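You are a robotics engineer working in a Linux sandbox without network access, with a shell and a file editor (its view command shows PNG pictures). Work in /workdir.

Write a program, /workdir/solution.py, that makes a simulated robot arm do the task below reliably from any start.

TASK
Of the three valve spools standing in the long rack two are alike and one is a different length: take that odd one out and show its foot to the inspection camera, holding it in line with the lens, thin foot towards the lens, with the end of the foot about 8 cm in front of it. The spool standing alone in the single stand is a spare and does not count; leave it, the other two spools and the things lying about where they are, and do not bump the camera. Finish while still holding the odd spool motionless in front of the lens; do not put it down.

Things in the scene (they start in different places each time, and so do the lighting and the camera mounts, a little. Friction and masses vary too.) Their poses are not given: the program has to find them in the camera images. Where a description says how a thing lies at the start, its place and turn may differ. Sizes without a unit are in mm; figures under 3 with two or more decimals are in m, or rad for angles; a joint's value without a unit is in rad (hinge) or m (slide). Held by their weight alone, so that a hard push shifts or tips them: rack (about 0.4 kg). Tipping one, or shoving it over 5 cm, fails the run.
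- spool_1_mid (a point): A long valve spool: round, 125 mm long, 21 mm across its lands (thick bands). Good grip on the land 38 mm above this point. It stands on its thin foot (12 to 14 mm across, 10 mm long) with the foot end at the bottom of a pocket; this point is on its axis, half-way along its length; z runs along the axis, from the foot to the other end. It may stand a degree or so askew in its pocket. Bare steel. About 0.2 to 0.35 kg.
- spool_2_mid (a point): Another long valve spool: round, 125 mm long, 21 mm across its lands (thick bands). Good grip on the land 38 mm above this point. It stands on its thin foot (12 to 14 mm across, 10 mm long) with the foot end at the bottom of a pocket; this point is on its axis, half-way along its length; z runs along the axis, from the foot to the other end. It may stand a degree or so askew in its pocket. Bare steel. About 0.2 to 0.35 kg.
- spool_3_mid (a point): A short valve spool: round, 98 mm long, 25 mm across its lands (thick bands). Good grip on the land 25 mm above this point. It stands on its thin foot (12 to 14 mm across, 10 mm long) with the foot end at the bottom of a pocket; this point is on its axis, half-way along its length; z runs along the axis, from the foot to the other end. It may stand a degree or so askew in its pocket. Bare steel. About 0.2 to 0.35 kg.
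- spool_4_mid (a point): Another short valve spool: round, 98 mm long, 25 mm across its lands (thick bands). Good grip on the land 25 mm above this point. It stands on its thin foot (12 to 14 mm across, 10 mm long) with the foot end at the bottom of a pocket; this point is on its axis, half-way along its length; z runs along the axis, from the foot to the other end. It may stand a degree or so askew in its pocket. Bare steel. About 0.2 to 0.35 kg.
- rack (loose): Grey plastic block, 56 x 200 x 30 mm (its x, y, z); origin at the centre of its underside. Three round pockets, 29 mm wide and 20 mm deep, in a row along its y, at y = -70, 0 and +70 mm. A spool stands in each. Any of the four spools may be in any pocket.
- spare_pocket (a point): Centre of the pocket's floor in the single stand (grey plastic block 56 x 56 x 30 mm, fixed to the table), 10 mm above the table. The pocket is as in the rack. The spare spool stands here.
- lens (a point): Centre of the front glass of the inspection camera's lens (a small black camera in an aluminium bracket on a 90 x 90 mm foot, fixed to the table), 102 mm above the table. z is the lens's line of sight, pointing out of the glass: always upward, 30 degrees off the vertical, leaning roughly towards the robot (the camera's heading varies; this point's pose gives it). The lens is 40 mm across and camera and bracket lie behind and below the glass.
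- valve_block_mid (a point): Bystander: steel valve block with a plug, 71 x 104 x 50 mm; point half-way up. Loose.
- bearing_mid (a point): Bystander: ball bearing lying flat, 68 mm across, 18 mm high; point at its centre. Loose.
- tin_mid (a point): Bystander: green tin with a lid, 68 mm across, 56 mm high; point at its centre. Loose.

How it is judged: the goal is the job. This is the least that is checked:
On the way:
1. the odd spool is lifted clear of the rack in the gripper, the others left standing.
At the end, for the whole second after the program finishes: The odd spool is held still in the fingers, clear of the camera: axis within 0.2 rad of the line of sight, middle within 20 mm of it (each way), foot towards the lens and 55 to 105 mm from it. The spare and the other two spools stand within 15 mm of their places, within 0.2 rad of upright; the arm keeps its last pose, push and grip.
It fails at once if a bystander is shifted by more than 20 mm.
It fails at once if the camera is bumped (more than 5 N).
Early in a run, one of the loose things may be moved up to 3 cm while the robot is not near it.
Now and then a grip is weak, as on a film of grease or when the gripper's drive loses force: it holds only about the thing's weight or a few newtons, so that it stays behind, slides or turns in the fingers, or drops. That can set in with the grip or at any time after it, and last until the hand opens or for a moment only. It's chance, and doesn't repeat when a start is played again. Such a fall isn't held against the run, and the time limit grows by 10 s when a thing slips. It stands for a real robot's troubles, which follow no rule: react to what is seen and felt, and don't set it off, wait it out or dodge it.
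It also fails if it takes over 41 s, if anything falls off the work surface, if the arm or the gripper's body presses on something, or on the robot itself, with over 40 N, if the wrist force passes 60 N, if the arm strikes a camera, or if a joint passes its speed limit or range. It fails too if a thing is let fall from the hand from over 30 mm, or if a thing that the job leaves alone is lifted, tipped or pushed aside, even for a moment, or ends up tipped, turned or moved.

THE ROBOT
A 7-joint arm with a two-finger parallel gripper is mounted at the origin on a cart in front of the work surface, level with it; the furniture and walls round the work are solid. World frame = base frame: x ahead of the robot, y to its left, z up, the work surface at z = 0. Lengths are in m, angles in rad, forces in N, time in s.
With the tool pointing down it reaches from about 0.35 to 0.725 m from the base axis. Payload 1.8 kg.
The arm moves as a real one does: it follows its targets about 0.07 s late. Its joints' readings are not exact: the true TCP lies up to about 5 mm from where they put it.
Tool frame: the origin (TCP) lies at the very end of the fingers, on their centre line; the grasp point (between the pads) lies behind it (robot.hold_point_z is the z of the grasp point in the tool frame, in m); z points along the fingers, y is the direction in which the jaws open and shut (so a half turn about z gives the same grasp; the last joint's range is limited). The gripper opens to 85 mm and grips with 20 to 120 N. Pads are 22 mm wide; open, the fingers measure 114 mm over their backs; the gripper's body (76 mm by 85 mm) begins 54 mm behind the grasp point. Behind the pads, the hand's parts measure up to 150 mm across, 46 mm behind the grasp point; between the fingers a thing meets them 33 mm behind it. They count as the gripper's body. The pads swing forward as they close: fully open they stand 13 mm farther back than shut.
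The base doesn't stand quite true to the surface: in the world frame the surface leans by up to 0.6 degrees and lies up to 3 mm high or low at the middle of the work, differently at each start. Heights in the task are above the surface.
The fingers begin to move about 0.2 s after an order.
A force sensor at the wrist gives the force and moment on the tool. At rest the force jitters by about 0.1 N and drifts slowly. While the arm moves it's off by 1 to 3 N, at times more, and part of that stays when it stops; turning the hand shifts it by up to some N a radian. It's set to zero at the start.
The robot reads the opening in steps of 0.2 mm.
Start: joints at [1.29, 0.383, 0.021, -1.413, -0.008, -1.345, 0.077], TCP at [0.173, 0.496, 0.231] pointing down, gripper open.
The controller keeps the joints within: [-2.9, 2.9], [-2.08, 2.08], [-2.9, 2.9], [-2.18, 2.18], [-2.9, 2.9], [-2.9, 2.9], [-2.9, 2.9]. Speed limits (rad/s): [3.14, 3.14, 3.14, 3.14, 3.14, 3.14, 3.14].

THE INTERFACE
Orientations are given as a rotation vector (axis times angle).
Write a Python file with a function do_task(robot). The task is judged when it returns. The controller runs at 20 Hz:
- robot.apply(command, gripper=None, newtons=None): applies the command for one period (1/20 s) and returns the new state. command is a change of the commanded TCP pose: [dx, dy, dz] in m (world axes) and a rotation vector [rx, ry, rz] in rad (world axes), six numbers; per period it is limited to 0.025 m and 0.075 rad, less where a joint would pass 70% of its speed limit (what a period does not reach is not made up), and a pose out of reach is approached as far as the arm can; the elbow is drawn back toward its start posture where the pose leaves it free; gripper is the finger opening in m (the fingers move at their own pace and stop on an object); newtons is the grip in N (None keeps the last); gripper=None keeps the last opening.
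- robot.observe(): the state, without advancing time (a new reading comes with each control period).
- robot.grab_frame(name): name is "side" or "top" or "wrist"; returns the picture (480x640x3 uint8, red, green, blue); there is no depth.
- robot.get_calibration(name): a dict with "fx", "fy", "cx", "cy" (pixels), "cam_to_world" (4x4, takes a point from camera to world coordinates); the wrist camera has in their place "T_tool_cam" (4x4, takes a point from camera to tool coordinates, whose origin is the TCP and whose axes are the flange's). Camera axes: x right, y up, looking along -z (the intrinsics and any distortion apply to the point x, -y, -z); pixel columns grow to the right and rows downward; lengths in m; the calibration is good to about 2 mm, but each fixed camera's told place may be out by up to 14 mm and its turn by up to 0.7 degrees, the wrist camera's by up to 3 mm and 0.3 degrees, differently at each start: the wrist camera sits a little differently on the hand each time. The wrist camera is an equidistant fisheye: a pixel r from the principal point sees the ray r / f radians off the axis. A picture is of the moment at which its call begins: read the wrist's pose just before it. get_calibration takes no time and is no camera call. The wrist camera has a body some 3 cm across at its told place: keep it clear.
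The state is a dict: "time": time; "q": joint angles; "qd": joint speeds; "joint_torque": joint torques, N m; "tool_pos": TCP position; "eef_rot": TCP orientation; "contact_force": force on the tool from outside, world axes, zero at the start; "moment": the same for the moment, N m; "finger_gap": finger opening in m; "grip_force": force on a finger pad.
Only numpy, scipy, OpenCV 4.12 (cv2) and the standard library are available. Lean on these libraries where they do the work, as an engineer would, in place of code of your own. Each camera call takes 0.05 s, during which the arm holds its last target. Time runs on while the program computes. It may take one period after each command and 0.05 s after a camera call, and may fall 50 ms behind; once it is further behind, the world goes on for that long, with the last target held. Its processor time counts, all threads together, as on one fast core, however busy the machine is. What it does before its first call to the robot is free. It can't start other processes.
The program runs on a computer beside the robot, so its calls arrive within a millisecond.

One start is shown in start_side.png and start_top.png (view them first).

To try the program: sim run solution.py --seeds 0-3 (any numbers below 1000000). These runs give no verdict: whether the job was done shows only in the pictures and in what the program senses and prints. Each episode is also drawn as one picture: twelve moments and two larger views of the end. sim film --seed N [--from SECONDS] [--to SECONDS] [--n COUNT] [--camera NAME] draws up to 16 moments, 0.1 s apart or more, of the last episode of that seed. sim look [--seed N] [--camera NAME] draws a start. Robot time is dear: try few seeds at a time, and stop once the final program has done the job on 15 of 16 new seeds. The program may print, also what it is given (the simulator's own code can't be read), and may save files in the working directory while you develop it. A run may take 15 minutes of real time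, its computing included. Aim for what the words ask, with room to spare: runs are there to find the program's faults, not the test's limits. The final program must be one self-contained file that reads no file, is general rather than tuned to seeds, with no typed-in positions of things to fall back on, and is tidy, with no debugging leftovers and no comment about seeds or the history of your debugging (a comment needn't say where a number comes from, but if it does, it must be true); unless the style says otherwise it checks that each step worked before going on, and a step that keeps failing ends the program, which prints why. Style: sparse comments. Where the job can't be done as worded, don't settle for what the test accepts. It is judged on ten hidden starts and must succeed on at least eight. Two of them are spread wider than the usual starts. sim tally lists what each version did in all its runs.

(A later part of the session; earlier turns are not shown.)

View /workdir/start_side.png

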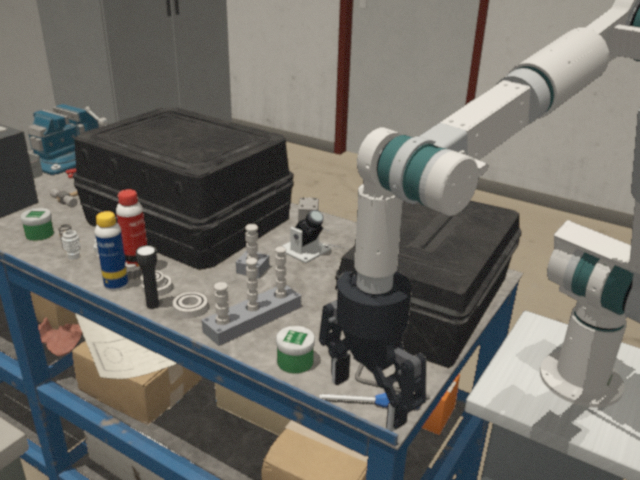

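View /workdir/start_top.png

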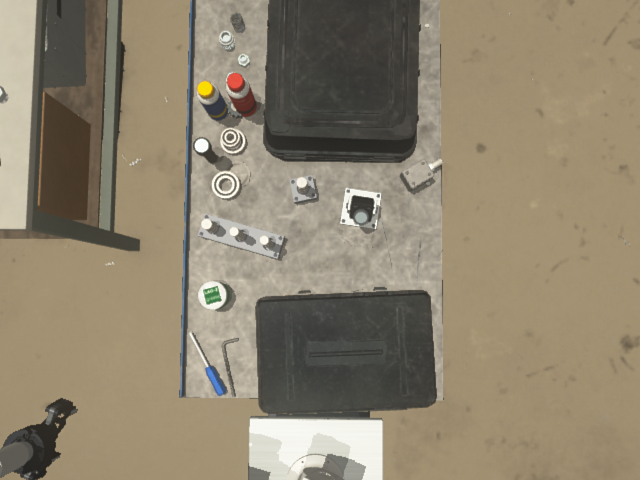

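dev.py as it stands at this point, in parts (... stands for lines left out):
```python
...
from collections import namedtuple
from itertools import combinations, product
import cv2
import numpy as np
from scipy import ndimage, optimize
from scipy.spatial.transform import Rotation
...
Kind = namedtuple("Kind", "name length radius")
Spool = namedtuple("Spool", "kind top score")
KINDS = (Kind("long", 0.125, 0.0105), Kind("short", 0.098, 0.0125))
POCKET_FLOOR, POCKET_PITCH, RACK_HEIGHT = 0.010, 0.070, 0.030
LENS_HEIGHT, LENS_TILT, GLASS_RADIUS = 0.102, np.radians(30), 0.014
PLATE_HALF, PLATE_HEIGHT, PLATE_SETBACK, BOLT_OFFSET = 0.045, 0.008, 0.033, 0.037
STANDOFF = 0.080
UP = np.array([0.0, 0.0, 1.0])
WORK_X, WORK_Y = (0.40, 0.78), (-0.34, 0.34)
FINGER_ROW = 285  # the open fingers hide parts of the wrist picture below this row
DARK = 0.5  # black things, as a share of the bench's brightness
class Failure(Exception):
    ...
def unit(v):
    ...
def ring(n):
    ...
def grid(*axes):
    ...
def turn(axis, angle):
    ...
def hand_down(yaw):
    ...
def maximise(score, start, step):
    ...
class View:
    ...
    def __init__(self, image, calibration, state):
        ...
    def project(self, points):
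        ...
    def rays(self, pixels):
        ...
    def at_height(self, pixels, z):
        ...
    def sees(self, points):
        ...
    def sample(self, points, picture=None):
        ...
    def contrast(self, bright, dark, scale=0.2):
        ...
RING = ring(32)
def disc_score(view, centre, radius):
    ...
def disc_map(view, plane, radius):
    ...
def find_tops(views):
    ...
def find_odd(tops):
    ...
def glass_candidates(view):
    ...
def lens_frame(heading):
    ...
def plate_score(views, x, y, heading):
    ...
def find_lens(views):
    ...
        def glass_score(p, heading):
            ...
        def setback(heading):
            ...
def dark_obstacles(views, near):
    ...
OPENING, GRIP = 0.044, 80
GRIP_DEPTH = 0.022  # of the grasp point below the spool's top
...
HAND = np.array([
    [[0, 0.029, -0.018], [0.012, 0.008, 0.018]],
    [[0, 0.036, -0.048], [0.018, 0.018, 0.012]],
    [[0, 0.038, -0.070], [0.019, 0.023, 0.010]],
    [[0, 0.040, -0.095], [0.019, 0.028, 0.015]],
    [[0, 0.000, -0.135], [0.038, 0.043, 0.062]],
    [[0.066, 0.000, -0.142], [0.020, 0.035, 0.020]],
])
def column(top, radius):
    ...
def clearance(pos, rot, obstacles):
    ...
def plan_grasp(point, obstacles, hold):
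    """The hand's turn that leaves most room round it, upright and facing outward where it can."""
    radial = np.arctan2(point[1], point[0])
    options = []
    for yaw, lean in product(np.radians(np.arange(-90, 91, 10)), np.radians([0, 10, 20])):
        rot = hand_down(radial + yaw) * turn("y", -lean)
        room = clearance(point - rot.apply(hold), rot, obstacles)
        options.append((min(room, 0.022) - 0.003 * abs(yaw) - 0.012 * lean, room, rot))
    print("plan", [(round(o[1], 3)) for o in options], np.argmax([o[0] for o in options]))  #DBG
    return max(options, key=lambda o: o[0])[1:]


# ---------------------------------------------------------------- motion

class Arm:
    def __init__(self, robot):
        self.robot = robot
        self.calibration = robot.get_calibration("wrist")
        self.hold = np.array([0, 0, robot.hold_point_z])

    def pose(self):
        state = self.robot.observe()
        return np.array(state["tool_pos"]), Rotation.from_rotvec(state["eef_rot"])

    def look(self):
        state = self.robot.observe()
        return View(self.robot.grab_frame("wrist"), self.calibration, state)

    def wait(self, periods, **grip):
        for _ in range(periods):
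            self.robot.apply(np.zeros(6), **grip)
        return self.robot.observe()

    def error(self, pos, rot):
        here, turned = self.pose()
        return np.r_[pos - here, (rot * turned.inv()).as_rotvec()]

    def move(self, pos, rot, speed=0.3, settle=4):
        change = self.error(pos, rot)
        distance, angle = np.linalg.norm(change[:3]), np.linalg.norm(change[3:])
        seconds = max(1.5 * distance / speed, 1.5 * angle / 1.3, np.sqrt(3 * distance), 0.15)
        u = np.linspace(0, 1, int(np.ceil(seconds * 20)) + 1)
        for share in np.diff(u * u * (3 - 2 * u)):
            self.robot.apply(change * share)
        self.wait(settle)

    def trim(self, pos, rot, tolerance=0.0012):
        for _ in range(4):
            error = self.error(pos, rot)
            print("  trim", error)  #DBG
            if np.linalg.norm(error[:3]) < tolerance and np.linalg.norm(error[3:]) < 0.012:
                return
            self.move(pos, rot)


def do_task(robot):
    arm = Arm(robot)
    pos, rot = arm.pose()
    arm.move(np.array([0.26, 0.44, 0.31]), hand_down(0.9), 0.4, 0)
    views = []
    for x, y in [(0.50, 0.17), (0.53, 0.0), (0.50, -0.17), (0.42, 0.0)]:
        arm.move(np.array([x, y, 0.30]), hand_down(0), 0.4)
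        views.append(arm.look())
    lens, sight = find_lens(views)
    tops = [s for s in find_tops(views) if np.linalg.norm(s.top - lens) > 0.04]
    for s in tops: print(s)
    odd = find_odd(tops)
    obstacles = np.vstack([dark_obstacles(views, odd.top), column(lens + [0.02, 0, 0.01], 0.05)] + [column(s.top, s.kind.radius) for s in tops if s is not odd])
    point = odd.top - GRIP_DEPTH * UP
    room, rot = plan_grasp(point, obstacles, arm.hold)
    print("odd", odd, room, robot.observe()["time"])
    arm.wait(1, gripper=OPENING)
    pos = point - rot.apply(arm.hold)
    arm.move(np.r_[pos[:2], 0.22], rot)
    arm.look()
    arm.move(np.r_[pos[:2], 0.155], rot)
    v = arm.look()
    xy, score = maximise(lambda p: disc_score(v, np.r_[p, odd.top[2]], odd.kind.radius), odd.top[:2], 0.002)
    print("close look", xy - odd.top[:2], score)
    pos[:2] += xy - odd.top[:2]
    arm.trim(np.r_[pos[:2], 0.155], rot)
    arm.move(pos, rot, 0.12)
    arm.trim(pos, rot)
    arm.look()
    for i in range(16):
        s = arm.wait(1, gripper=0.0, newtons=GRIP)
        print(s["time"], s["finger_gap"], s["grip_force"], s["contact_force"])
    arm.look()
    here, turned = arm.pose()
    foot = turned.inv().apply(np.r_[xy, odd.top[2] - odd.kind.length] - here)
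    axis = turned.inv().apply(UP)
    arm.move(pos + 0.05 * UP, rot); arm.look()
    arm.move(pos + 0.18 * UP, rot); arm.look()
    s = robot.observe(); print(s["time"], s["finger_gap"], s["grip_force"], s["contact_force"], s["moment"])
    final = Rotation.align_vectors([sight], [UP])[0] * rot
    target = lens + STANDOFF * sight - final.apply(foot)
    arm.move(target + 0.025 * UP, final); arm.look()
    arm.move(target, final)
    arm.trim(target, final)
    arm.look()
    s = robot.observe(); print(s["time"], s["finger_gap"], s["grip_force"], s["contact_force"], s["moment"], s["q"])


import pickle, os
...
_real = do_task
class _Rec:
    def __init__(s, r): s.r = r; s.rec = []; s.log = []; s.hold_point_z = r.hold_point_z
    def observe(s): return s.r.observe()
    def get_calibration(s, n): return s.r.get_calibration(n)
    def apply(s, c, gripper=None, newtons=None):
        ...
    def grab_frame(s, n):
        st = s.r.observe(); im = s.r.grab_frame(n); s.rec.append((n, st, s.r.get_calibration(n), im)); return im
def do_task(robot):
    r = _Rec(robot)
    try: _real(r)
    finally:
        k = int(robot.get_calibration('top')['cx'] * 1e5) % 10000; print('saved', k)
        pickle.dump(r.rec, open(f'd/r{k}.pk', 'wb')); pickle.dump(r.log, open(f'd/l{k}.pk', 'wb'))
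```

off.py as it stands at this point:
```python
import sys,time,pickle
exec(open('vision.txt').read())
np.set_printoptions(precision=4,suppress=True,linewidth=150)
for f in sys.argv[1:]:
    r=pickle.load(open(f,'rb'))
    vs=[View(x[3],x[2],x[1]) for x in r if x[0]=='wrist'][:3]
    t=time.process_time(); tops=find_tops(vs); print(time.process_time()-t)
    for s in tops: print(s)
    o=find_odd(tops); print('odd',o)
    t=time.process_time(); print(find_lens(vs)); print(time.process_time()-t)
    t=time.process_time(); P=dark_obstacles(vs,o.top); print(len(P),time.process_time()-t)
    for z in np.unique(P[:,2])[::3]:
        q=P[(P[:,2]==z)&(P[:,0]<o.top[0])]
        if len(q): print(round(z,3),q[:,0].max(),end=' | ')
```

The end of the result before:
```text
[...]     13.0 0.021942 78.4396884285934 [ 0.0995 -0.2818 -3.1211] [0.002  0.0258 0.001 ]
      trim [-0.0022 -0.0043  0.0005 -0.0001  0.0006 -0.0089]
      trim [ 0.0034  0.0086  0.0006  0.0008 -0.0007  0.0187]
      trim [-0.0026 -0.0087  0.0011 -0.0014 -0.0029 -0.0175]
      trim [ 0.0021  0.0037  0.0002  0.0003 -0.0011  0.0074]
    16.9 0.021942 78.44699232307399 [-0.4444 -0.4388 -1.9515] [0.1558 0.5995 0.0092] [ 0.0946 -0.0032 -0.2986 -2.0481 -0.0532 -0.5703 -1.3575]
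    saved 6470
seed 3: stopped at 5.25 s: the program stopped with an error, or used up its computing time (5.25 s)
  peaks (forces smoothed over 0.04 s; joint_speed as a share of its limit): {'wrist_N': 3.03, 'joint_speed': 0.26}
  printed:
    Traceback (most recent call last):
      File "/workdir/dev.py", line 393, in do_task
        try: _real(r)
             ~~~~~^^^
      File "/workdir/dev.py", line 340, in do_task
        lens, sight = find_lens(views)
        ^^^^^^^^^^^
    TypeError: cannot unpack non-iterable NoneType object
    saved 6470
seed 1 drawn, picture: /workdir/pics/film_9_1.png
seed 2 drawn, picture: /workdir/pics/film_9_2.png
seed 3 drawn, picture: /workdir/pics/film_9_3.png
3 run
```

```bash
cd /workdir; sed -i "s/k = int(robot.get_calibration('top')\['cx'\] \* 1e5) % 10000/k = int(robot.get_calibration('top')['cam_to_world'][2][3] * 1e8) % 100000/" hook.txt
cat > show.py <<'E'
import sys,pickle,cv2,numpy as np
r=pickle.load(open(f'd/r{sys.argv[1]}.pk','rb'))
a=int(sys.argv[2]) if len(sys.argv)>2 else 0; st=int(sys.argv[3]) if len(sys.argv)>3 else 1
im=[]
for x in r[a::st][:12]:
    i=x[3][...,::-1].copy(); cv2.putText(i,f"{x[1]['time']:.2f}",(10,470),0,0.8,(0,255,255),2); im.append(i)
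while len(im)%3: im.append(im[0]*0)
cv2.imwrite('m.png',np.vstack([np.hstack(im[i:i+3]) for i in range(0,len(im),3)])); print(len(r))
E
python3 show.py 6470 2
python3 - <<'E'
import pickle,numpy as np
np.set_printoptions(precision=1,suppress=True,linewidth=150)
l=pickle.load(open('d/l6470.pk','rb'))
c=np.cumsum([x[0][:3] for x in l],0)+[0.173,0.496,0.231]
for (u,s),cc in list(zip(l,c))[-75:]: print(round(s['time'],2),u[:3]*1000,(s['tool_pos']-cc)*1000,s['contact_force'],np.round(s['moment'],3).tolist())
E
```

View /workdir/m.png

View /workdir/pics/film_9_2.png

```text
12
13.1 [-0.6 -2.6 -0. ] [0.3 2.8 0.7] [-0.  -0.  -2.9] [-0.014, 0.042, 0.02]
13.15 [-0.9 -4.1 -0. ] [2.1 6.8 1.1] [ 1.3  0.9 -2.9] [0.087, -0.094, -0.007]
13.2 [-1.3 -5.6 -0.1] [2.3 9.9 1.2] [ 0.4  1.1 -2.9] [0.135, 0.01, 0.003]
13.25 [-1.6 -7.  -0.1] [ 2.2 11.3  1. ] [-0.2  1.8 -2.6] [0.104, 0.08, 0.009]
13.3 [-1.8 -8.2 -0.1] [ 3.  11.6  1.1] [-0.1  1.1 -2.6] [0.04, 0.022, -0.005]
13.35 [-2.1 -9.3 -0.1] [ 3.6 12.1  1.4] [ 0.4  0.2 -3.5] [0.014, 0.038, 0.008]
13.4 [ -2.3 -10.3  -0.1] [ 3.6 13.3  1.5] [ 0.7  0.2 -2.7] [0.039, 0.056, 0.006]
13.45 [ -2.5 -11.2  -0.1] [ 2.9 14.6  1.5] [-0.   0.5 -2.7] [0.089, 0.067, -0.002]
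13.5 [ -2.7 -12.   -0.1] [ 2.2 15.6  1.4] [-0.2  0.2 -3. ] [0.062, 0.201, 0.002]
13.55 [ -2.9 -12.7  -0.1] [ 2.8 16.3  1.6] [ 0.   0.6 -3. ] [0.069, 0.143, -0.009]
13.6 [ -3.  -13.3  -0.1] [ 3.  16.7  1.8] [-0.6 -0.7 -2.7] [0.053, 0.186, -0.018]
13.65 [ -3.1 -13.7  -0.1] [ 3.1 17.1  1.8] [ 0.1 -0.4 -2.1] [0.048, 0.201, 0.032]
13.7 [ -3.2 -14.1  -0.1] [ 3.1 17.6  1.9] [-0.3 -0.6 -2.8] [0.043, 0.223, 0.022]
13.75 [ -3.2 -14.3  -0.2] [ 3.2 17.9  1.9] [-0.  -0.3 -3.1] [0.062, 0.254, -0.013]
13.8 [ -3.2 -14.4  -0.2] [ 3.2 17.9  2. ] [-0.4 -0.5 -2.5] [0.069, 0.265, 0.004]
13.85 [ -3.2 -14.4  -0.2] [ 3.2 17.7  2.1] [-0.1 -0.7 -3. ] [0.076, 0.313, -0.01]
13.9 [ -3.2 -14.3  -0.2] [ 3.2 17.5  2.1] [ 0.1  0.1 -2. ] [0.079, 0.354, 0.013]
13.95 [ -3.2 -14.1  -0.1] [ 3.1 17.1  2.1] [-0.4  0.1 -2.3] [0.066, 0.377, 0.009]
14.0 [ -3.1 -13.7  -0.1] [ 3.  16.6  2.1] [-0.8 -0.8 -2.4] [0.086, 0.402, -0.008]
14.05 [ -3.  -13.3  -0.1] [ 2.8 16.   2.1] [-0.1 -0.2 -2.1] [0.063, 0.434, 0.007]
14.1 [ -2.9 -12.7  -0.1] [ 2.6 15.2  2.1] [ 0.5 -0.6 -2.5] [0.082, 0.45, -0.01]
14.15 [ -2.7 -12.   -0.1] [ 2.4 14.2  2.1] [ 0.2 -0.3 -2.4] [0.1, 0.462, -0.0]
14.2 [ -2.5 -11.2  -0.1] [ 2.1 12.7  2.2] [-0.6 -0.7 -2.3] [0.083, 0.489, -0.001]
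14.25 [ -2.3 -10.3  -0.1] [ 1.6 11.   2.2] [-0.4  0.  -2.5] [0.134, 0.51, -0.001]
14.3 [-2.1 -9.3 -0.1] [0.8 8.4 2.1] [ 0.4  0.5 -2.8] [0.118, 0.535, -0.004]
14.35 [-1.8 -8.2 -0.1] [-0.5  4.9  2. ] [-0.7 -0.6 -2.9] [0.113, 0.573, -0.01]
14.4 [-1.6 -7.  -0.1] [-1.7  0.4  2.1] [-0.3 -2.5 -3.8] [0.011, 0.592, -0.078]
14.45 [-1.3 -5.6 -0.1] [-2.3 -1.7  2.3] [-0.5 -1.7 -2.2] [0.012, 0.573, -0.092]
14.5 [-0.9 -4.1 -0. ] [-2.5 -1.6  1.8] [-0.4 -0.2 -2.8] [0.193, 0.587, 0.002]
14.55 [-0.6 -2.6 -0. ] [-3.  -3.3  1.7] [-1.1 -0.1 -3.2] [0.148, 0.654, -0.021]
14.6 [-0.2 -0.9 -0. ] [-3.3 -6.   1.9] [-0.9 -1.5 -2.3] [0.016, 0.615, -0.084]
14.65 [0. 0. 0.] [-2.9 -6.2  1.8] [-0.5 -1.1 -2.1] [0.046, 0.593, -0.043]
14.7 [0. 0. 0.] [-2.4 -4.4  1.3] [-0.1  0.4 -2.7] [0.232, 0.613, 0.039]
14.75 [0. 0. 0.] [-1.8 -3.3  1.3] [-0.1 -0.3 -2.3] [0.143, 0.587, 0.003]
14.8 [0. 0. 0.] [-1.1 -2.1  1.3] [-0.5 -0.3 -2.6] [0.125, 0.593, -0.021]
14.9 [-0.   0.1 -1.9] [-0.1  0.1  2.9] [-0.1  0.1 -2.1] [0.17, 0.559, 0.016]
14.95 [-0.   0.2 -4.8] [0.6 0.5 6.7] [-0.5 -0.  -0.8] [0.145, 0.521, -0.002]
15.0 [-0.1  0.3 -6.2] [1.  0.3 9. ] [-0.2 -0.3 -1.1] [0.11, 0.502, 0.004]
15.05 [-0.1  0.3 -6.2] [0.5 0.4 8.8] [-0.3 -0.2 -2.2] [0.164, 0.604, -0.004]
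15.1 [-0.   0.2 -4.8] [-0.1  0.5  7. ] [-1.3  0.4 -2.9] [0.14, 0.65, -0.008]
15.15 [-0.   0.1 -1.9] [-0.3  1.   3.8] [-0.4  0.1 -3.4] [0.152, 0.652, -0.004]
15.2 [0. 0. 0.] [-0.3  1.5  1.1] [-0.3  0.3 -3.8] [0.145, 0.695, 0.006]
15.25 [0. 0. 0.] [0.4 1.9 0.7] [-0.5 -0.  -3. ] [0.153, 0.614, -0.019]
15.3 [0. 0. 0.] [1.2 2.5 0.9] [-0.  -0.2 -2.1] [0.117, 0.55, -0.009]
15.35 [0. 0. 0.] [1.5 3.5 0.7] [-0.8  0.1 -2.7] [0.15, 0.628, 0.022]
15.4 [-0.6 -1.1  0.1] [2.2 5.  0.5] [ 0.4  1.1 -2.2] [0.248, 0.521, 0.076]
15.45 [-1.  -2.1  0.2] [2.5 5.1 0.3] [-0.   0.3 -2.2] [0.199, 0.571, 0.029]
15.5 [-0.6 -1.1  0.1] [1.9 3.1 0.3] [-0.7 -0.  -2.3] [0.109, 0.593, -0.01]
15.55 [0. 0. 0.] [0.8 0.5 0.2] [-0.5  0.  -2.6] [0.133, 0.627, 0.008]
15.6 [0. 0. 0.] [-0.1 -1.8  0.3] [-0.5 -0.4 -2.2] [0.127, 0.59, -0.011]
15.65 [0. 0. 0.] [-1.1 -3.6  0.1] [-0.2  0.  -2.6] [0.143, 0.616, -0.007]
15.7 [0. 0. 0.] [-1.9 -5.1  0.1] [-0.4 -0.3 -2.3] [0.136, 0.618, -0.005]
15.75 [0.5 1.3 0.1] [-2.7 -7.4 -0. ] [-0.9 -1.2 -2.7] [0.013, 0.648, -0.076]
15.8 [1.2 3.  0.2] [-3.6 -9.2 -0.3] [-0.8 -0.7 -2. ] [0.065, 0.662, -0.059]
15.85 [1.2 3.  0.2] [-3.6 -9.  -0.7] [-0.7 -0.6 -2.1] [0.103, 0.626, -0.037]
15.9 [0.5 1.3 0.1] [-2.6 -5.9 -0.9] [ 0.1  0.3 -2.6] [0.147, 0.588, -0.003]
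15.95 [0. 0. 0.] [-0.9 -1.6 -0.9] [ 0.4 -0.3 -2.3] [0.143, 0.597, -0.01]
16.0 [0. 0. 0.] [ 0.8  2.7 -1. ] [ 1.  -0.8 -2.9] [0.136, 0.426, 0.026]
16.05 [0. 0. 0.] [ 1.4  5.9 -1.3] [ 0.8  3.1 -2.5] [0.452, 0.459, 0.209]
16.1 [0. 0. 0.] [ 0.7  3.6 -1. ] [-1.2 -0.  -2.6] [0.083, 0.667, -0.032]
16.15 [-0.4 -1.4  0.2] [ 0.4  2.7 -1.1] [-0.2 -1.  -2.4] [0.05, 0.566, -0.045]
16.2 [-0.9 -3.   0.4] [ 0.4  4.4 -1.8] [-0.6  0.3 -3.4] [0.186, 0.66, 0.041]
16.25 [-0.9 -3.   0.4] [ 1.2  5.4 -1.6] [ 0.4 -0.6 -1.8] [0.102, 0.498, -0.016]
16.3 [-0.4 -1.4  0.2] [ 0.7  5.7 -1.9] [-0.6  0.6 -2.8] [0.197, 0.688, 0.023]
16.35 [0. 0. 0.] [ 0.3  4.  -1.5] [ 1.   0.1 -1.8] [0.17, 0.493, 0.014]
16.4 [0. 0. 0.] [-0.5  2.3 -1.4] [ 0.2 -0.2 -2.7] [0.167, 0.578, -0.004]
16.45 [0. 0. 0.] [-1.   0.9 -1.3] [-0.3 -0.2 -2.8] [0.139, 0.602, -0.001]
16.5 [0. 0. 0.] [-1.4 -0.1 -1.2] [ 0.1 -0.5 -2.7] [0.127, 0.599, -0.002]
16.55 [0.5 1.  0. ] [-2.1 -1.7 -1.1] [-0.2 -0.4 -2.7] [0.125, 0.627, -0.005]
16.6 [1.  1.8 0.1] [-2.9 -3.9 -0.8] [-0.5 -0.2 -2.5] [0.132, 0.597, -0.007]
16.65 [0.5 1.  0. ] [-3.  -4.9 -0.4] [-0.3 -0.3 -2.5] [0.115, 0.594, 0.001]
16.7 [0. 0. 0.] [-2.4 -4.6  0. ] [-0.4 -0.1 -2.3] [0.139, 0.573, -0.013]
16.75 [0. 0. 0.] [-1.9 -3.9  0.2] [-0.4 -0.3 -2.4] [0.162, 0.585, 0.016]
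16.8 [0. 0. 0.] [-1.5 -3.   0.2] [-0.5 -0.3 -2.6] [0.151, 0.608, -0.01]
16.85 [0. 0. 0.] [-1.  -2.1  0.3] [-0.2 -0.4 -2.5] [0.165, 0.593, 0.006]
```

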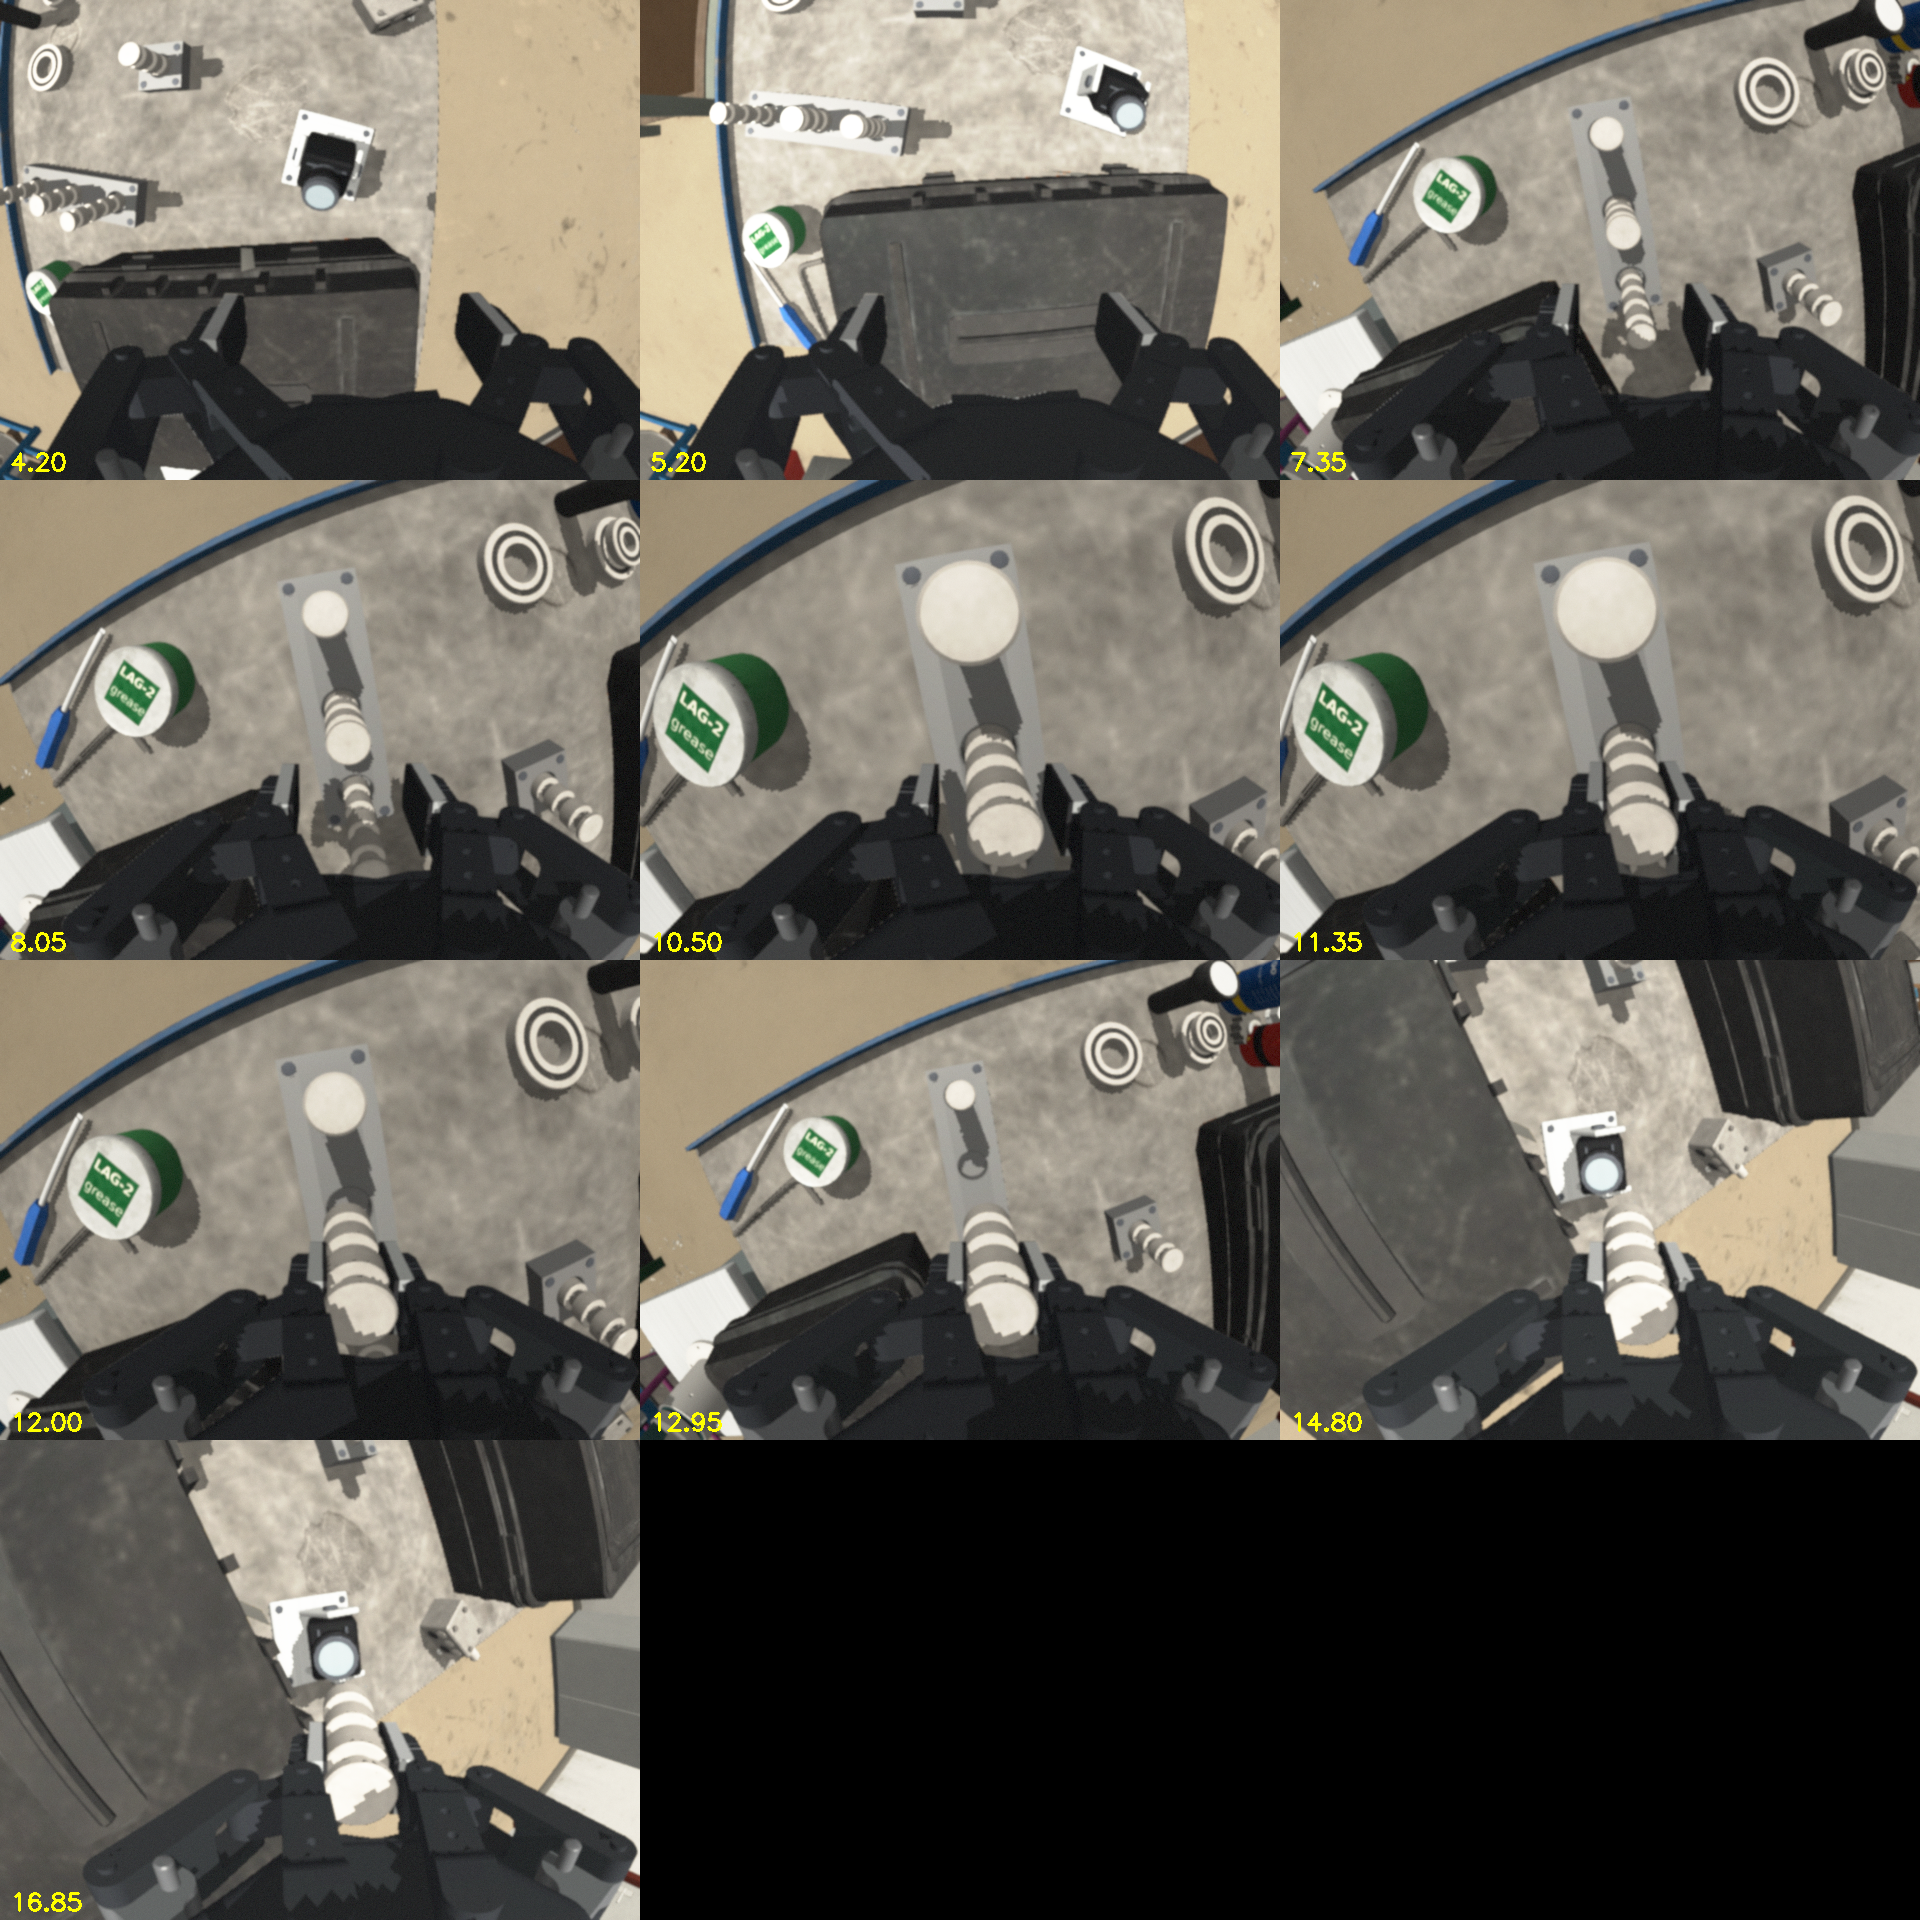

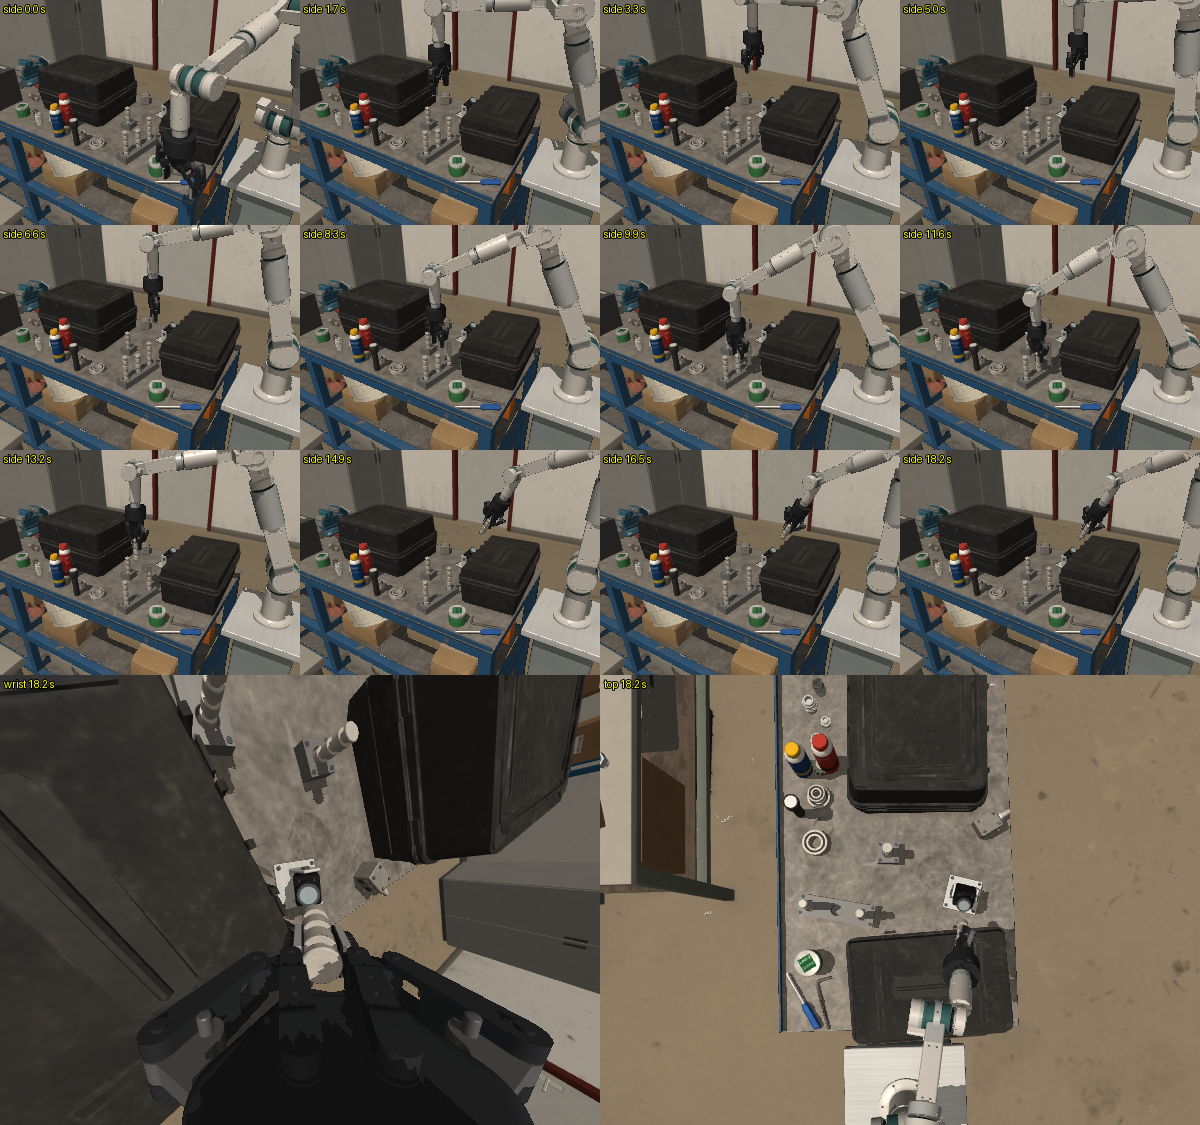

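```bash
cd /workdir; cat > fk.py <<'E'
import pickle,numpy as np
from scipy.spatial.transform import Rotation as Ro
from scipy.optimize import least_squares
import itertools
np.set_printoptions(precision=4,suppress=True,linewidth=150)
S=[x[1] for x in pickle.load(open('d/l6470.pk','rb'))][::4]+[x[1] for i in (0,1) for x in pickle.load(open(f'd/r{i}.pk','rb'))]
Q=np.array([s['q'] for s in S]);P=np.array([s['tool_pos'] for s in S]);R=Ro.from_rotvec([s['eef_rot'] for s in S])
best=[]
for sg in itertools.product([1,-1],repeat=6):
    sg=(1,)+sg; r=Ro.identity(len(Q)); Rs=[]
    for a,s,q in zip('zyzyzyz',sg,Q.T): r=r*Ro.from_euler(a,s*q); Rs.append(r)
    d=r.inv()*R; best.append(((d*d.mean().inv()).magnitude().mean(),sg,d.mean().as_rotvec(),Rs))
best.sort(key=lambda b:b[0]); print([b[:3] for b in best[:2]])
Rs=best[0][3]
A=np.concatenate([np.tile(np.eye(3)[:,2:],(len(Q),1,1))]+[Rs[i].as_matrix()[:,:,[0,2]] for i in (2,3)]+[Rs[6].as_matrix()[:,:,2:]],2).reshape(-1,6)
x=np.linalg.lstsq(A,P.ravel(),rcond=None)[0]; print(x,np.abs(A@x-P.ravel()).max())
E
python3 fk.py
cat > prof.py <<'E'
import sys,pickle
exec(open('vision.txt').read())
r=pickle.load(open(f'd/r{sys.argv[1]}.pk','rb')); R=float(sys.argv[2])
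for k in map(int,sys.argv[3:]):
    x=r[k]; v=View(x[3],x[2],x[1])
    W=lambda p: v.tool_pos+v.tool_rot.apply(p)
    p,s=maximise(lambda p: v.contrast(W(p+RING*(R-.0016)),W(p+RING*(R+.0002))),[0,0,-0.041],0.002); print(p,s)
    z=np.arange(-0.003,0.11,0.001)
    print(list(zip(np.round(z*1000).astype(int).tolist(),v.sample(W(p+np.c_[z*0+R,z*0,z]),v.grey).astype(int).tolist())))
E
python3 prof.py 6470 0.0125 9 11
```

```text
[(np.float64(4.0867676232032067e-16), (1, 1, 1, -1, 1, -1, 1), array([0.    , 0.    , 3.1412])), (np.float64(0.09163369729699714), (1, 1, 1, -1, -1, -1, 1), array([0.0615, 0.0237, 3.1154]))]
[ 0.1874 -0.0026  0.4544 -0.0041  0.3604  0.3003] 0.041686789743296704
[-0.00068265 -0.0004684  -0.04310483] 0.8464292287826538
[(-3, 225), (-2, 210), (-1, 164), (0, 131), (1, 136), (2, 135), (3, 135), (4, 170), (5, 210), (6, 222), (7, 223), (8, 222), (9, 222), (10, 222), (11, 221), (12, 218), (13, 199), (14, 166), (15, 145), (16, 139), (17, 138), (18, 139), (19, 139), (20, 140), (21, 140), (22, 141), (23, 141), (24, 141), (25, 142), (26, 144), (27, 153), (28, 173), (29, 200), (30, 218), (31, 226), (32, 229), (33, 229), (34, 229), (35, 228), (36, 227), (37, 225), (38, 222), (39, 215), (40, 200), (41, 180), (42, 162), (43, 152), (44, 148), (45, 147), (46, 146), (47, 146), (48, 146), (49, 146), (50, 145), (51, 146), (52, 147), (53, 152), (54, 163), (55, 181), (56, 200), (57, 216), (58, 223), (59, 226), (60, 227), (61, 227), (62, 227), (63, 226), (64, 225), (65, 219), (66, 210), (67, 197), (68, 181), (69, 167), (70, 157), (71, 152), (72, 149), (73, 148), (74, 148), (75, 148), (76, 149), (77, 149), (78, 148), (79, 148), (80, 148), (81, 147), (82, 148), (83, 149), (84, 149), (85, 150), (86, 150), (87, 151), (88, 151), (89, 151), (90, 151), (91, 151), (92, 151), (93, 151), (94, 151), (95, 152), (96, 151), (97, 151), (98, 151), (99, 151), (100, 151), (101, 151), (102, 151), (103, 151), (104, 151), (105, 151), (106, 151), (107, 151), (108, 151), (109, 152)]
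[-0.00304108 -0.00039425 -0.0382046 ] 0.7044569849967957
[(-3, 251), (-2, 229), (-1, 177), (0, 170), (1, 191), (2, 206), (3, 225), (4, 241), (5, 247), (6, 249), (7, 249), (8, 249), (9, 248), (10, 248), (11, 249), (12, 249), (13, 240), (14, 218), (15, 199), (16, 192), (17, 193), (18, 192), (19, 193), (20, 195), (21, 195), (22, 195), (23, 195), (24, 195), (25, 196), (26, 197), (27, 200), (28, 210), (29, 226), (30, 241), (31, 248), (32, 250), (33, 250), (34, 250), (35, 250), (36, 250), (37, 250), (38, 250), (39, 249), (40, 246), (41, 239), (42, 228), (43, 216), (44, 208), (45, 203), (46, 201), (47, 200), (48, 199), (49, 198), (50, 198), (51, 197), (52, 196), (53, 196), (54, 197), (55, 203), (56, 212), (57, 226), (58, 237), (59, 245), (60, 248), (61, 250), (62, 250), (63, 250), (64, 250), (65, 250), (66, 250), (67, 249), (68, 246), (69, 240), (70, 232), (71, 221), (72, 212), (73, 205), (74, 201), (75, 199), (76, 199), (77, 198), (78, 198), (79, 198), (80, 198), (81, 197), (82, 196), (83, 195), (84, 192), (85, 190), (86, 188), (87, 188), (88, 191), (89, 196), (90, 202), (91, 204), (92, 202), (93, 194), (94, 182), (95, 168), (96, 154), (97, 145), (98, 141), (99, 141), (100, 147), (101, 156), (102, 170), (103, 187), (104, 201), (105, 217), (106, 226), (107, 233), (108, 237), (109, 239)]
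```

```bash
cd /workdir; cat >> fk.py <<'E'
I=np.tile(np.eye(3),(len(Q),1,1))
A=np.concatenate([I]+[Rs[i].as_matrix()[:,:,c] for i,c in ((0,[0,1]),(1,[0,2]),(2,[0,1]),(3,[0,2]),(4,[0,1]),(5,[0,2]),(6,[0,1]))],2); A=A.reshape(-1,A.shape[2])
x=np.linalg.lstsq(A,P.ravel(),rcond=None)[0]; print(x[:3],x[3:].reshape(-1,2),np.abs(A@x-P.ravel()).max())
E
python3 fk.py
python3 - <<'E'
s=open('motion.txt').read()
a=s.index('class Arm:'); b=s.index('def do_task')
s=s[:a]+'''class Arm:
    def __init__(self, robot):
        self.robot = robot
        self.calibration = robot.get_calibration("wrist")
        self.hold = np.array([0, 0, robot.hold_point_z])
        self.wait(4)
        self.pos, self.rot = self.pose()

    def pose(self):
        state = self.robot.observe()
        return np.array(state["tool_pos"]), Rotation.from_rotvec(state["eef_rot"])

    def look(self):
        state = self.robot.observe()
        return View(self.robot.grab_frame("wrist"), self.calibration, state)

    def wait(self, periods, **grip):
        for _ in range(periods):
            self.robot.apply(np.zeros(6), **grip)
        return self.robot.observe()

    def move(self, pos, rot, speed=0.3, settle=4):
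        change = np.r_[pos - self.pos, (rot * self.rot.inv()).as_rotvec()]
        distance, angle = np.linalg.norm(change[:3]), np.linalg.norm(change[3:])
        seconds = max(1.5 * distance / speed, 1.5 * angle / 1.3, np.sqrt(3 * distance), 0.15)
        u = np.linspace(0, 1, int(np.ceil(seconds * 20)) + 1)
        for share in np.diff(u * u * (3 - 2 * u)):
            self.robot.apply(change * share)
        self.pos, self.rot = pos, rot
        self.wait(settle)

    def trim(self, pos, rot):
        self.move(pos, rot, settle=0)
        for i in range(8):
            self.wait(2)
            p, r = self.pose()
            print("  err", (p - pos) * 1000, (r * rot.inv()).as_rotvec())


'''+s[b:]
s=s.replace('''    print("plan", [(round(o[1], 3)) for o in options], np.argmax([o[0] for o in options]))  #DBG\n''','')
s=s.replace('''        print(s["time"], s["finger_gap"], s["grip_force"], s["contact_force"])\n''','')
s=s.replace('''    arm.move(target + 0.025 * UP, final); arm.look()
''','''    mid = (arm.pos + target) / 2
    arm.move(target + 0.025 * UP, final); arm.look()
''')
s+='''    arm.move(np.r_[0.56, mid[1], 0.27], rot)
    arm.wait(10, gripper=0.085)
    for x, y in [(0.50, 0.17), (0.53, 0.0), (0.50, -0.17), (0.42, 0.0)]:
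        arm.move(np.array([x, y, 0.30]), hand_down(0), 0.4)
        views.append(arm.look())
'''
open('motion.txt','w').write(s)
E
cat vision.txt motion.txt hook.txt > dev.py; sim run dev.py --seeds 3-5
```

```text
[(np.float64(4.0867676232032067e-16), (1, 1, 1, -1, 1, -1, 1), array([0.    , 0.    , 3.1412])), (np.float64(0.09163369729699714), (1, 1, 1, -1, -1, -1, 1), array([0.0615, 0.0237, 3.1154]))]
[ 0.1874 -0.0026  0.4544 -0.0041  0.3604  0.3003] 0.041686789743296704
[0.     0.     0.2136] [[-0.      0.0607]
 [ 0.      0.4412]
 [ 0.     -0.0576]
 [ 0.      0.3666]
 [ 0.     -0.0397]
 [ 0.      0.309 ]
 [ 0.     -0.    ]] 1.582067810090848e-15
seed 3: stopped at 5.55 s: the program stopped with an error, or used up its computing time (5.55 s)
  peaks (forces smoothed over 0.04 s; joint_speed as a share of its limit): {'wrist_N': 2.93, 'joint_speed': 0.24}
  printed:
    Traceback (most recent call last):
      File "/workdir/dev.py", line 395, in do_task
        try: _real(r)
             ~~~~~^^^
      File "/workdir/dev.py", line 337, in do_task
        lens, sight = find_lens(views)
        ^^^^^^^^^^^
    TypeError: cannot unpack non-iterable NoneType object
    saved 81880
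seed 4: ran (23.77 s, 0.47 s of it while the program computed)
  peaks (forces smoothed over 0.04 s; joint_speed as a share of its limit): {'wrist_N': 4.84, 'joint_speed': 0.51}
  printed:
    lens [0.5668 0.0841 0.1027] 0.5680253505706787 [0.6012 0.0854 0.0254] 0.5864998698234558 [0.0344 0.0005 0.    ]
    Spool(kind=Kind(name='long', length=0.125, radius=0.0105), top=array([ 0.6056, -0.1727,  0.1357]), score=np.float64(0.6929386258125305))
    Spool(kind=Kind(name='short', length=0.098, radius=0.0125), top=array([ 0.607 , -0.242 ,  0.1096]), score=np.float64(0.6591947078704834))
    Spool(kind=Kind(name='short', length=0.098, radius=0.0125), top=array([ 0.6036, -0.1029,  0.109 ]), score=np.float64(0.6455144882202148))
    odd Spool(kind=Kind(name='long', length=0.125, radius=0.0105), top=array([ 0.6056, -0.1727,  0.1357]), score=np.float64(0.6929386258125305)) 0.02388517979300814 6.0167
    close look [0.0009 0.0004] 0.4919290244579315
      err [ 6.8171 -2.6728  3.6678] [-0.0136  0.0038 -0.0077]
      err [ 6.8027 -2.9661  3.284 ] [-0.0142  0.0045 -0.0077]
      err [ 6.6126 -2.8252  2.6675] [-0.0136  0.0056 -0.0078]
      err [ 6.5873 -2.8354  2.1463] [-0.0135  0.0062 -0.0077]
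      err [ 6.5262 -2.7887  1.7403] [-0.0132  0.0068 -0.0078]
      err [ 6.5946 -2.8135  2.2804] [-0.0135  0.006  -0.0077]
      err [ 6.6429 -2.8728  2.8747] [-0.0138  0.0051 -0.0078]
      err [ 6.6836 -2.8283  3.2542] [-0.0138  0.0044 -0.0077]
      err [ 6.5685 -2.8409  2.8608] [-0.0138  0.005  -0.0077]
      err [ 6.5294 -2.8042  2.6539] [-0.0136  0.0053 -0.0077]
      err [ 6.484  -2.7959  2.4574] [-0.0136  0.0057 -0.0077]
      err [ 6.4376 -2.7798  2.2657] [-0.0135  0.006  -0.0077]
      err [ 6.3958 -2.7641  2.0811] [-0.0134  0.0063 -0.0077]
      err [ 6.4691 -2.7305  2.2199] [-0.0133  0.0059 -0.0077]
      err [ 6.5858 -2.8339  2.8153] [-0.0137  0.005  -0.0077]
      err [ 6.6487 -2.8213  3.2082] [-0.0138  0.0045 -0.0077]
    13.6667 0.017807999999999997 78.14830440984224 [ 0.5936  1.5336 -2.5981] [ 0.0373 -0.0442 -0.0144]
      err [ 5.8533 -3.6033  2.6743] [-0.0094  0.006  -0.0141]
      err [ 5.646  -3.1019  2.3583] [-0.0097  0.0064 -0.0129]
      err [ 5.4052 -2.9424  2.0297] [-0.0098  0.007  -0.0125]
      err [ 5.7435 -2.9482  2.4259] [-0.0097  0.0062 -0.0127]
      err [ 6.1889 -2.9591  3.005 ] [-0.0094  0.0051 -0.013 ]
      err [ 6.4313 -2.9526  3.3069] [-0.0091  0.0045 -0.0132]
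      err [ 6.5316 -2.8807  3.4465] [-0.0086  0.0043 -0.0136]
      err [ 6.6132 -2.8748  3.5488] [-0.0084  0.0041 -0.0138]
    16.8167 0.017807999999999997 78.17334344086703 [ 0.2343  1.5385 -2.7422] [ 0.04    0.5847 -0.0092] [ 0.3287  0.0138 -0.0121 -1.9497 -0.2454 -0.6957  1.1057]
    saved 39433
seed 5: ran (24.8 s, 0.45 s of it while the program computed)
  peaks (forces smoothed over 0.04 s; joint_speed as a share of its limit): {'wrist_N': 3.4, 'joint_speed': 0.45}
  printed:
    lens [0.5612 0.1702 0.101 ] 0.6101135015487671 [ 0.5959  0.1685 -0.0506] 0.5471591353416443 [0.0347 0.0001 0.    ]
    Spool(kind=Kind(name='long', length=0.125, radius=0.0105), top=array([ 0.5438, -0.2378,  0.132 ]), score=np.float64(0.6122203469276428))
    Spool(kind=Kind(name='long', length=0.125, radius=0.0105), top=array([0.6812, 0.0692, 0.1336]), score=np.float64(0.5027355551719666))
    Spool(kind=Kind(name='short', length=0.098, radius=0.0125), top=array([ 0.5282, -0.0992,  0.1056]), score=np.float64(0.47596442699432373))
    Spool(kind=Kind(name='short', length=0.098, radius=0.0125), top=array([ 0.536 , -0.1672,  0.1071]), score=np.float64(0.4752551019191742))
    Spool(kind=Kind(name='long', length=0.125, radius=0.0105), top=array([0.4439, 0.1142, 0.1381]), score=np.float64(0.43367791175842285))
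    odd Spool(kind=Kind(name='long', length=0.125, radius=0.0105), top=array([ 0.5438, -0.2378,  0.132 ]), score=np.float64(0.6122203469276428)) 0.025413448059523648 6.0
    close look [-0.0174  0.0297] 0.5053707957267761
      err [ 4.8545 -2.7891  2.5532] [-0.0135  0.0074 -0.0022]
      err [ 3.7361 -5.7105  2.993 ] [-0.0138  0.0058 -0.0093]
      err [ 4.0789 -4.4371  3.206 ] [-0.0129  0.0054 -0.0079]
      err [ 5.2615 -1.9263  3.4205] [-0.0141  0.0051 -0.0019]
      err [6.4548 1.1361 3.3478] [-0.0096  0.003  -0.0003]
      err [ 5.4731 -1.8814  3.7664] [-0.0154  0.0045 -0.0008]
      err [ 5.1924 -2.4094  3.7179] [-0.0143  0.0042 -0.003 ]
      err [ 5.2475 -2.2923  3.7262] [-0.0139  0.004  -0.0031]
      err [ 5.0453 -2.5292  2.9481] [-0.0133  0.0049 -0.0037]
      err [ 5.0048 -2.4965  2.7644] [-0.0132  0.0053 -0.0037]
      err [ 4.9617 -2.4826  2.5946] [-0.0131  0.0056 -0.0037]
      err [ 4.9164 -2.4636  2.4253] [-0.013   0.0059 -0.0038]
      err [ 4.8685 -2.4336  2.2942] [-0.0129  0.0062 -0.0038]
      err [ 4.9569 -2.481   2.7482] [-0.0131  0.0055 -0.0037]
      err [ 5.0308 -2.5101  3.1644] [-0.0133  0.0048 -0.0038]
      err [ 5.0739 -2.5024  3.4297] [-0.0134  0.0044 -0.0038]
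    13.95 0.0 0.0 [ 1.2501 -0.9546 -0.2014] [-0.0612 -0.0617 -0.0527]
      err [ 3.8757 -3.5758  1.9252] [-0.0126  0.0065 -0.0103]
      err [ 4.25   -3.3199  2.4021] [-0.0121  0.0056 -0.0101]
      err [ 4.6091 -2.9597  2.9332] [-0.0111  0.0048 -0.0101]
      err [ 4.854  -2.795   3.2724] [-0.0106  0.0042 -0.0101]
      err [ 4.9811 -2.6814  3.453 ] [-0.0103  0.004  -0.0101]
      err [ 5.0615 -2.621   3.5674] [-0.0101  0.0038 -0.0101]
      err [ 5.107  -2.5831  3.6331] [-0.01    0.0037 -0.0102]
      err [ 5.1342 -2.5589  3.672 ] [-0.01    0.0037 -0.0102]
    17.65 0.0 0.0 [-0.064  -0.6386 -0.0622] [ 0.0015  0.3151 -0.038 ] [ 0.5528  0.0759  0.031  -1.9119 -0.4523 -0.7816  1.4418]
    saved 52602
seed 3 drawn, picture: /workdir/pics/film_12_3.png
seed 4 drawn, picture: /workdir/pics/film_12_4.png
seed 5 drawn, picture: /workdir/pics/film_12_5.png
3 run
```

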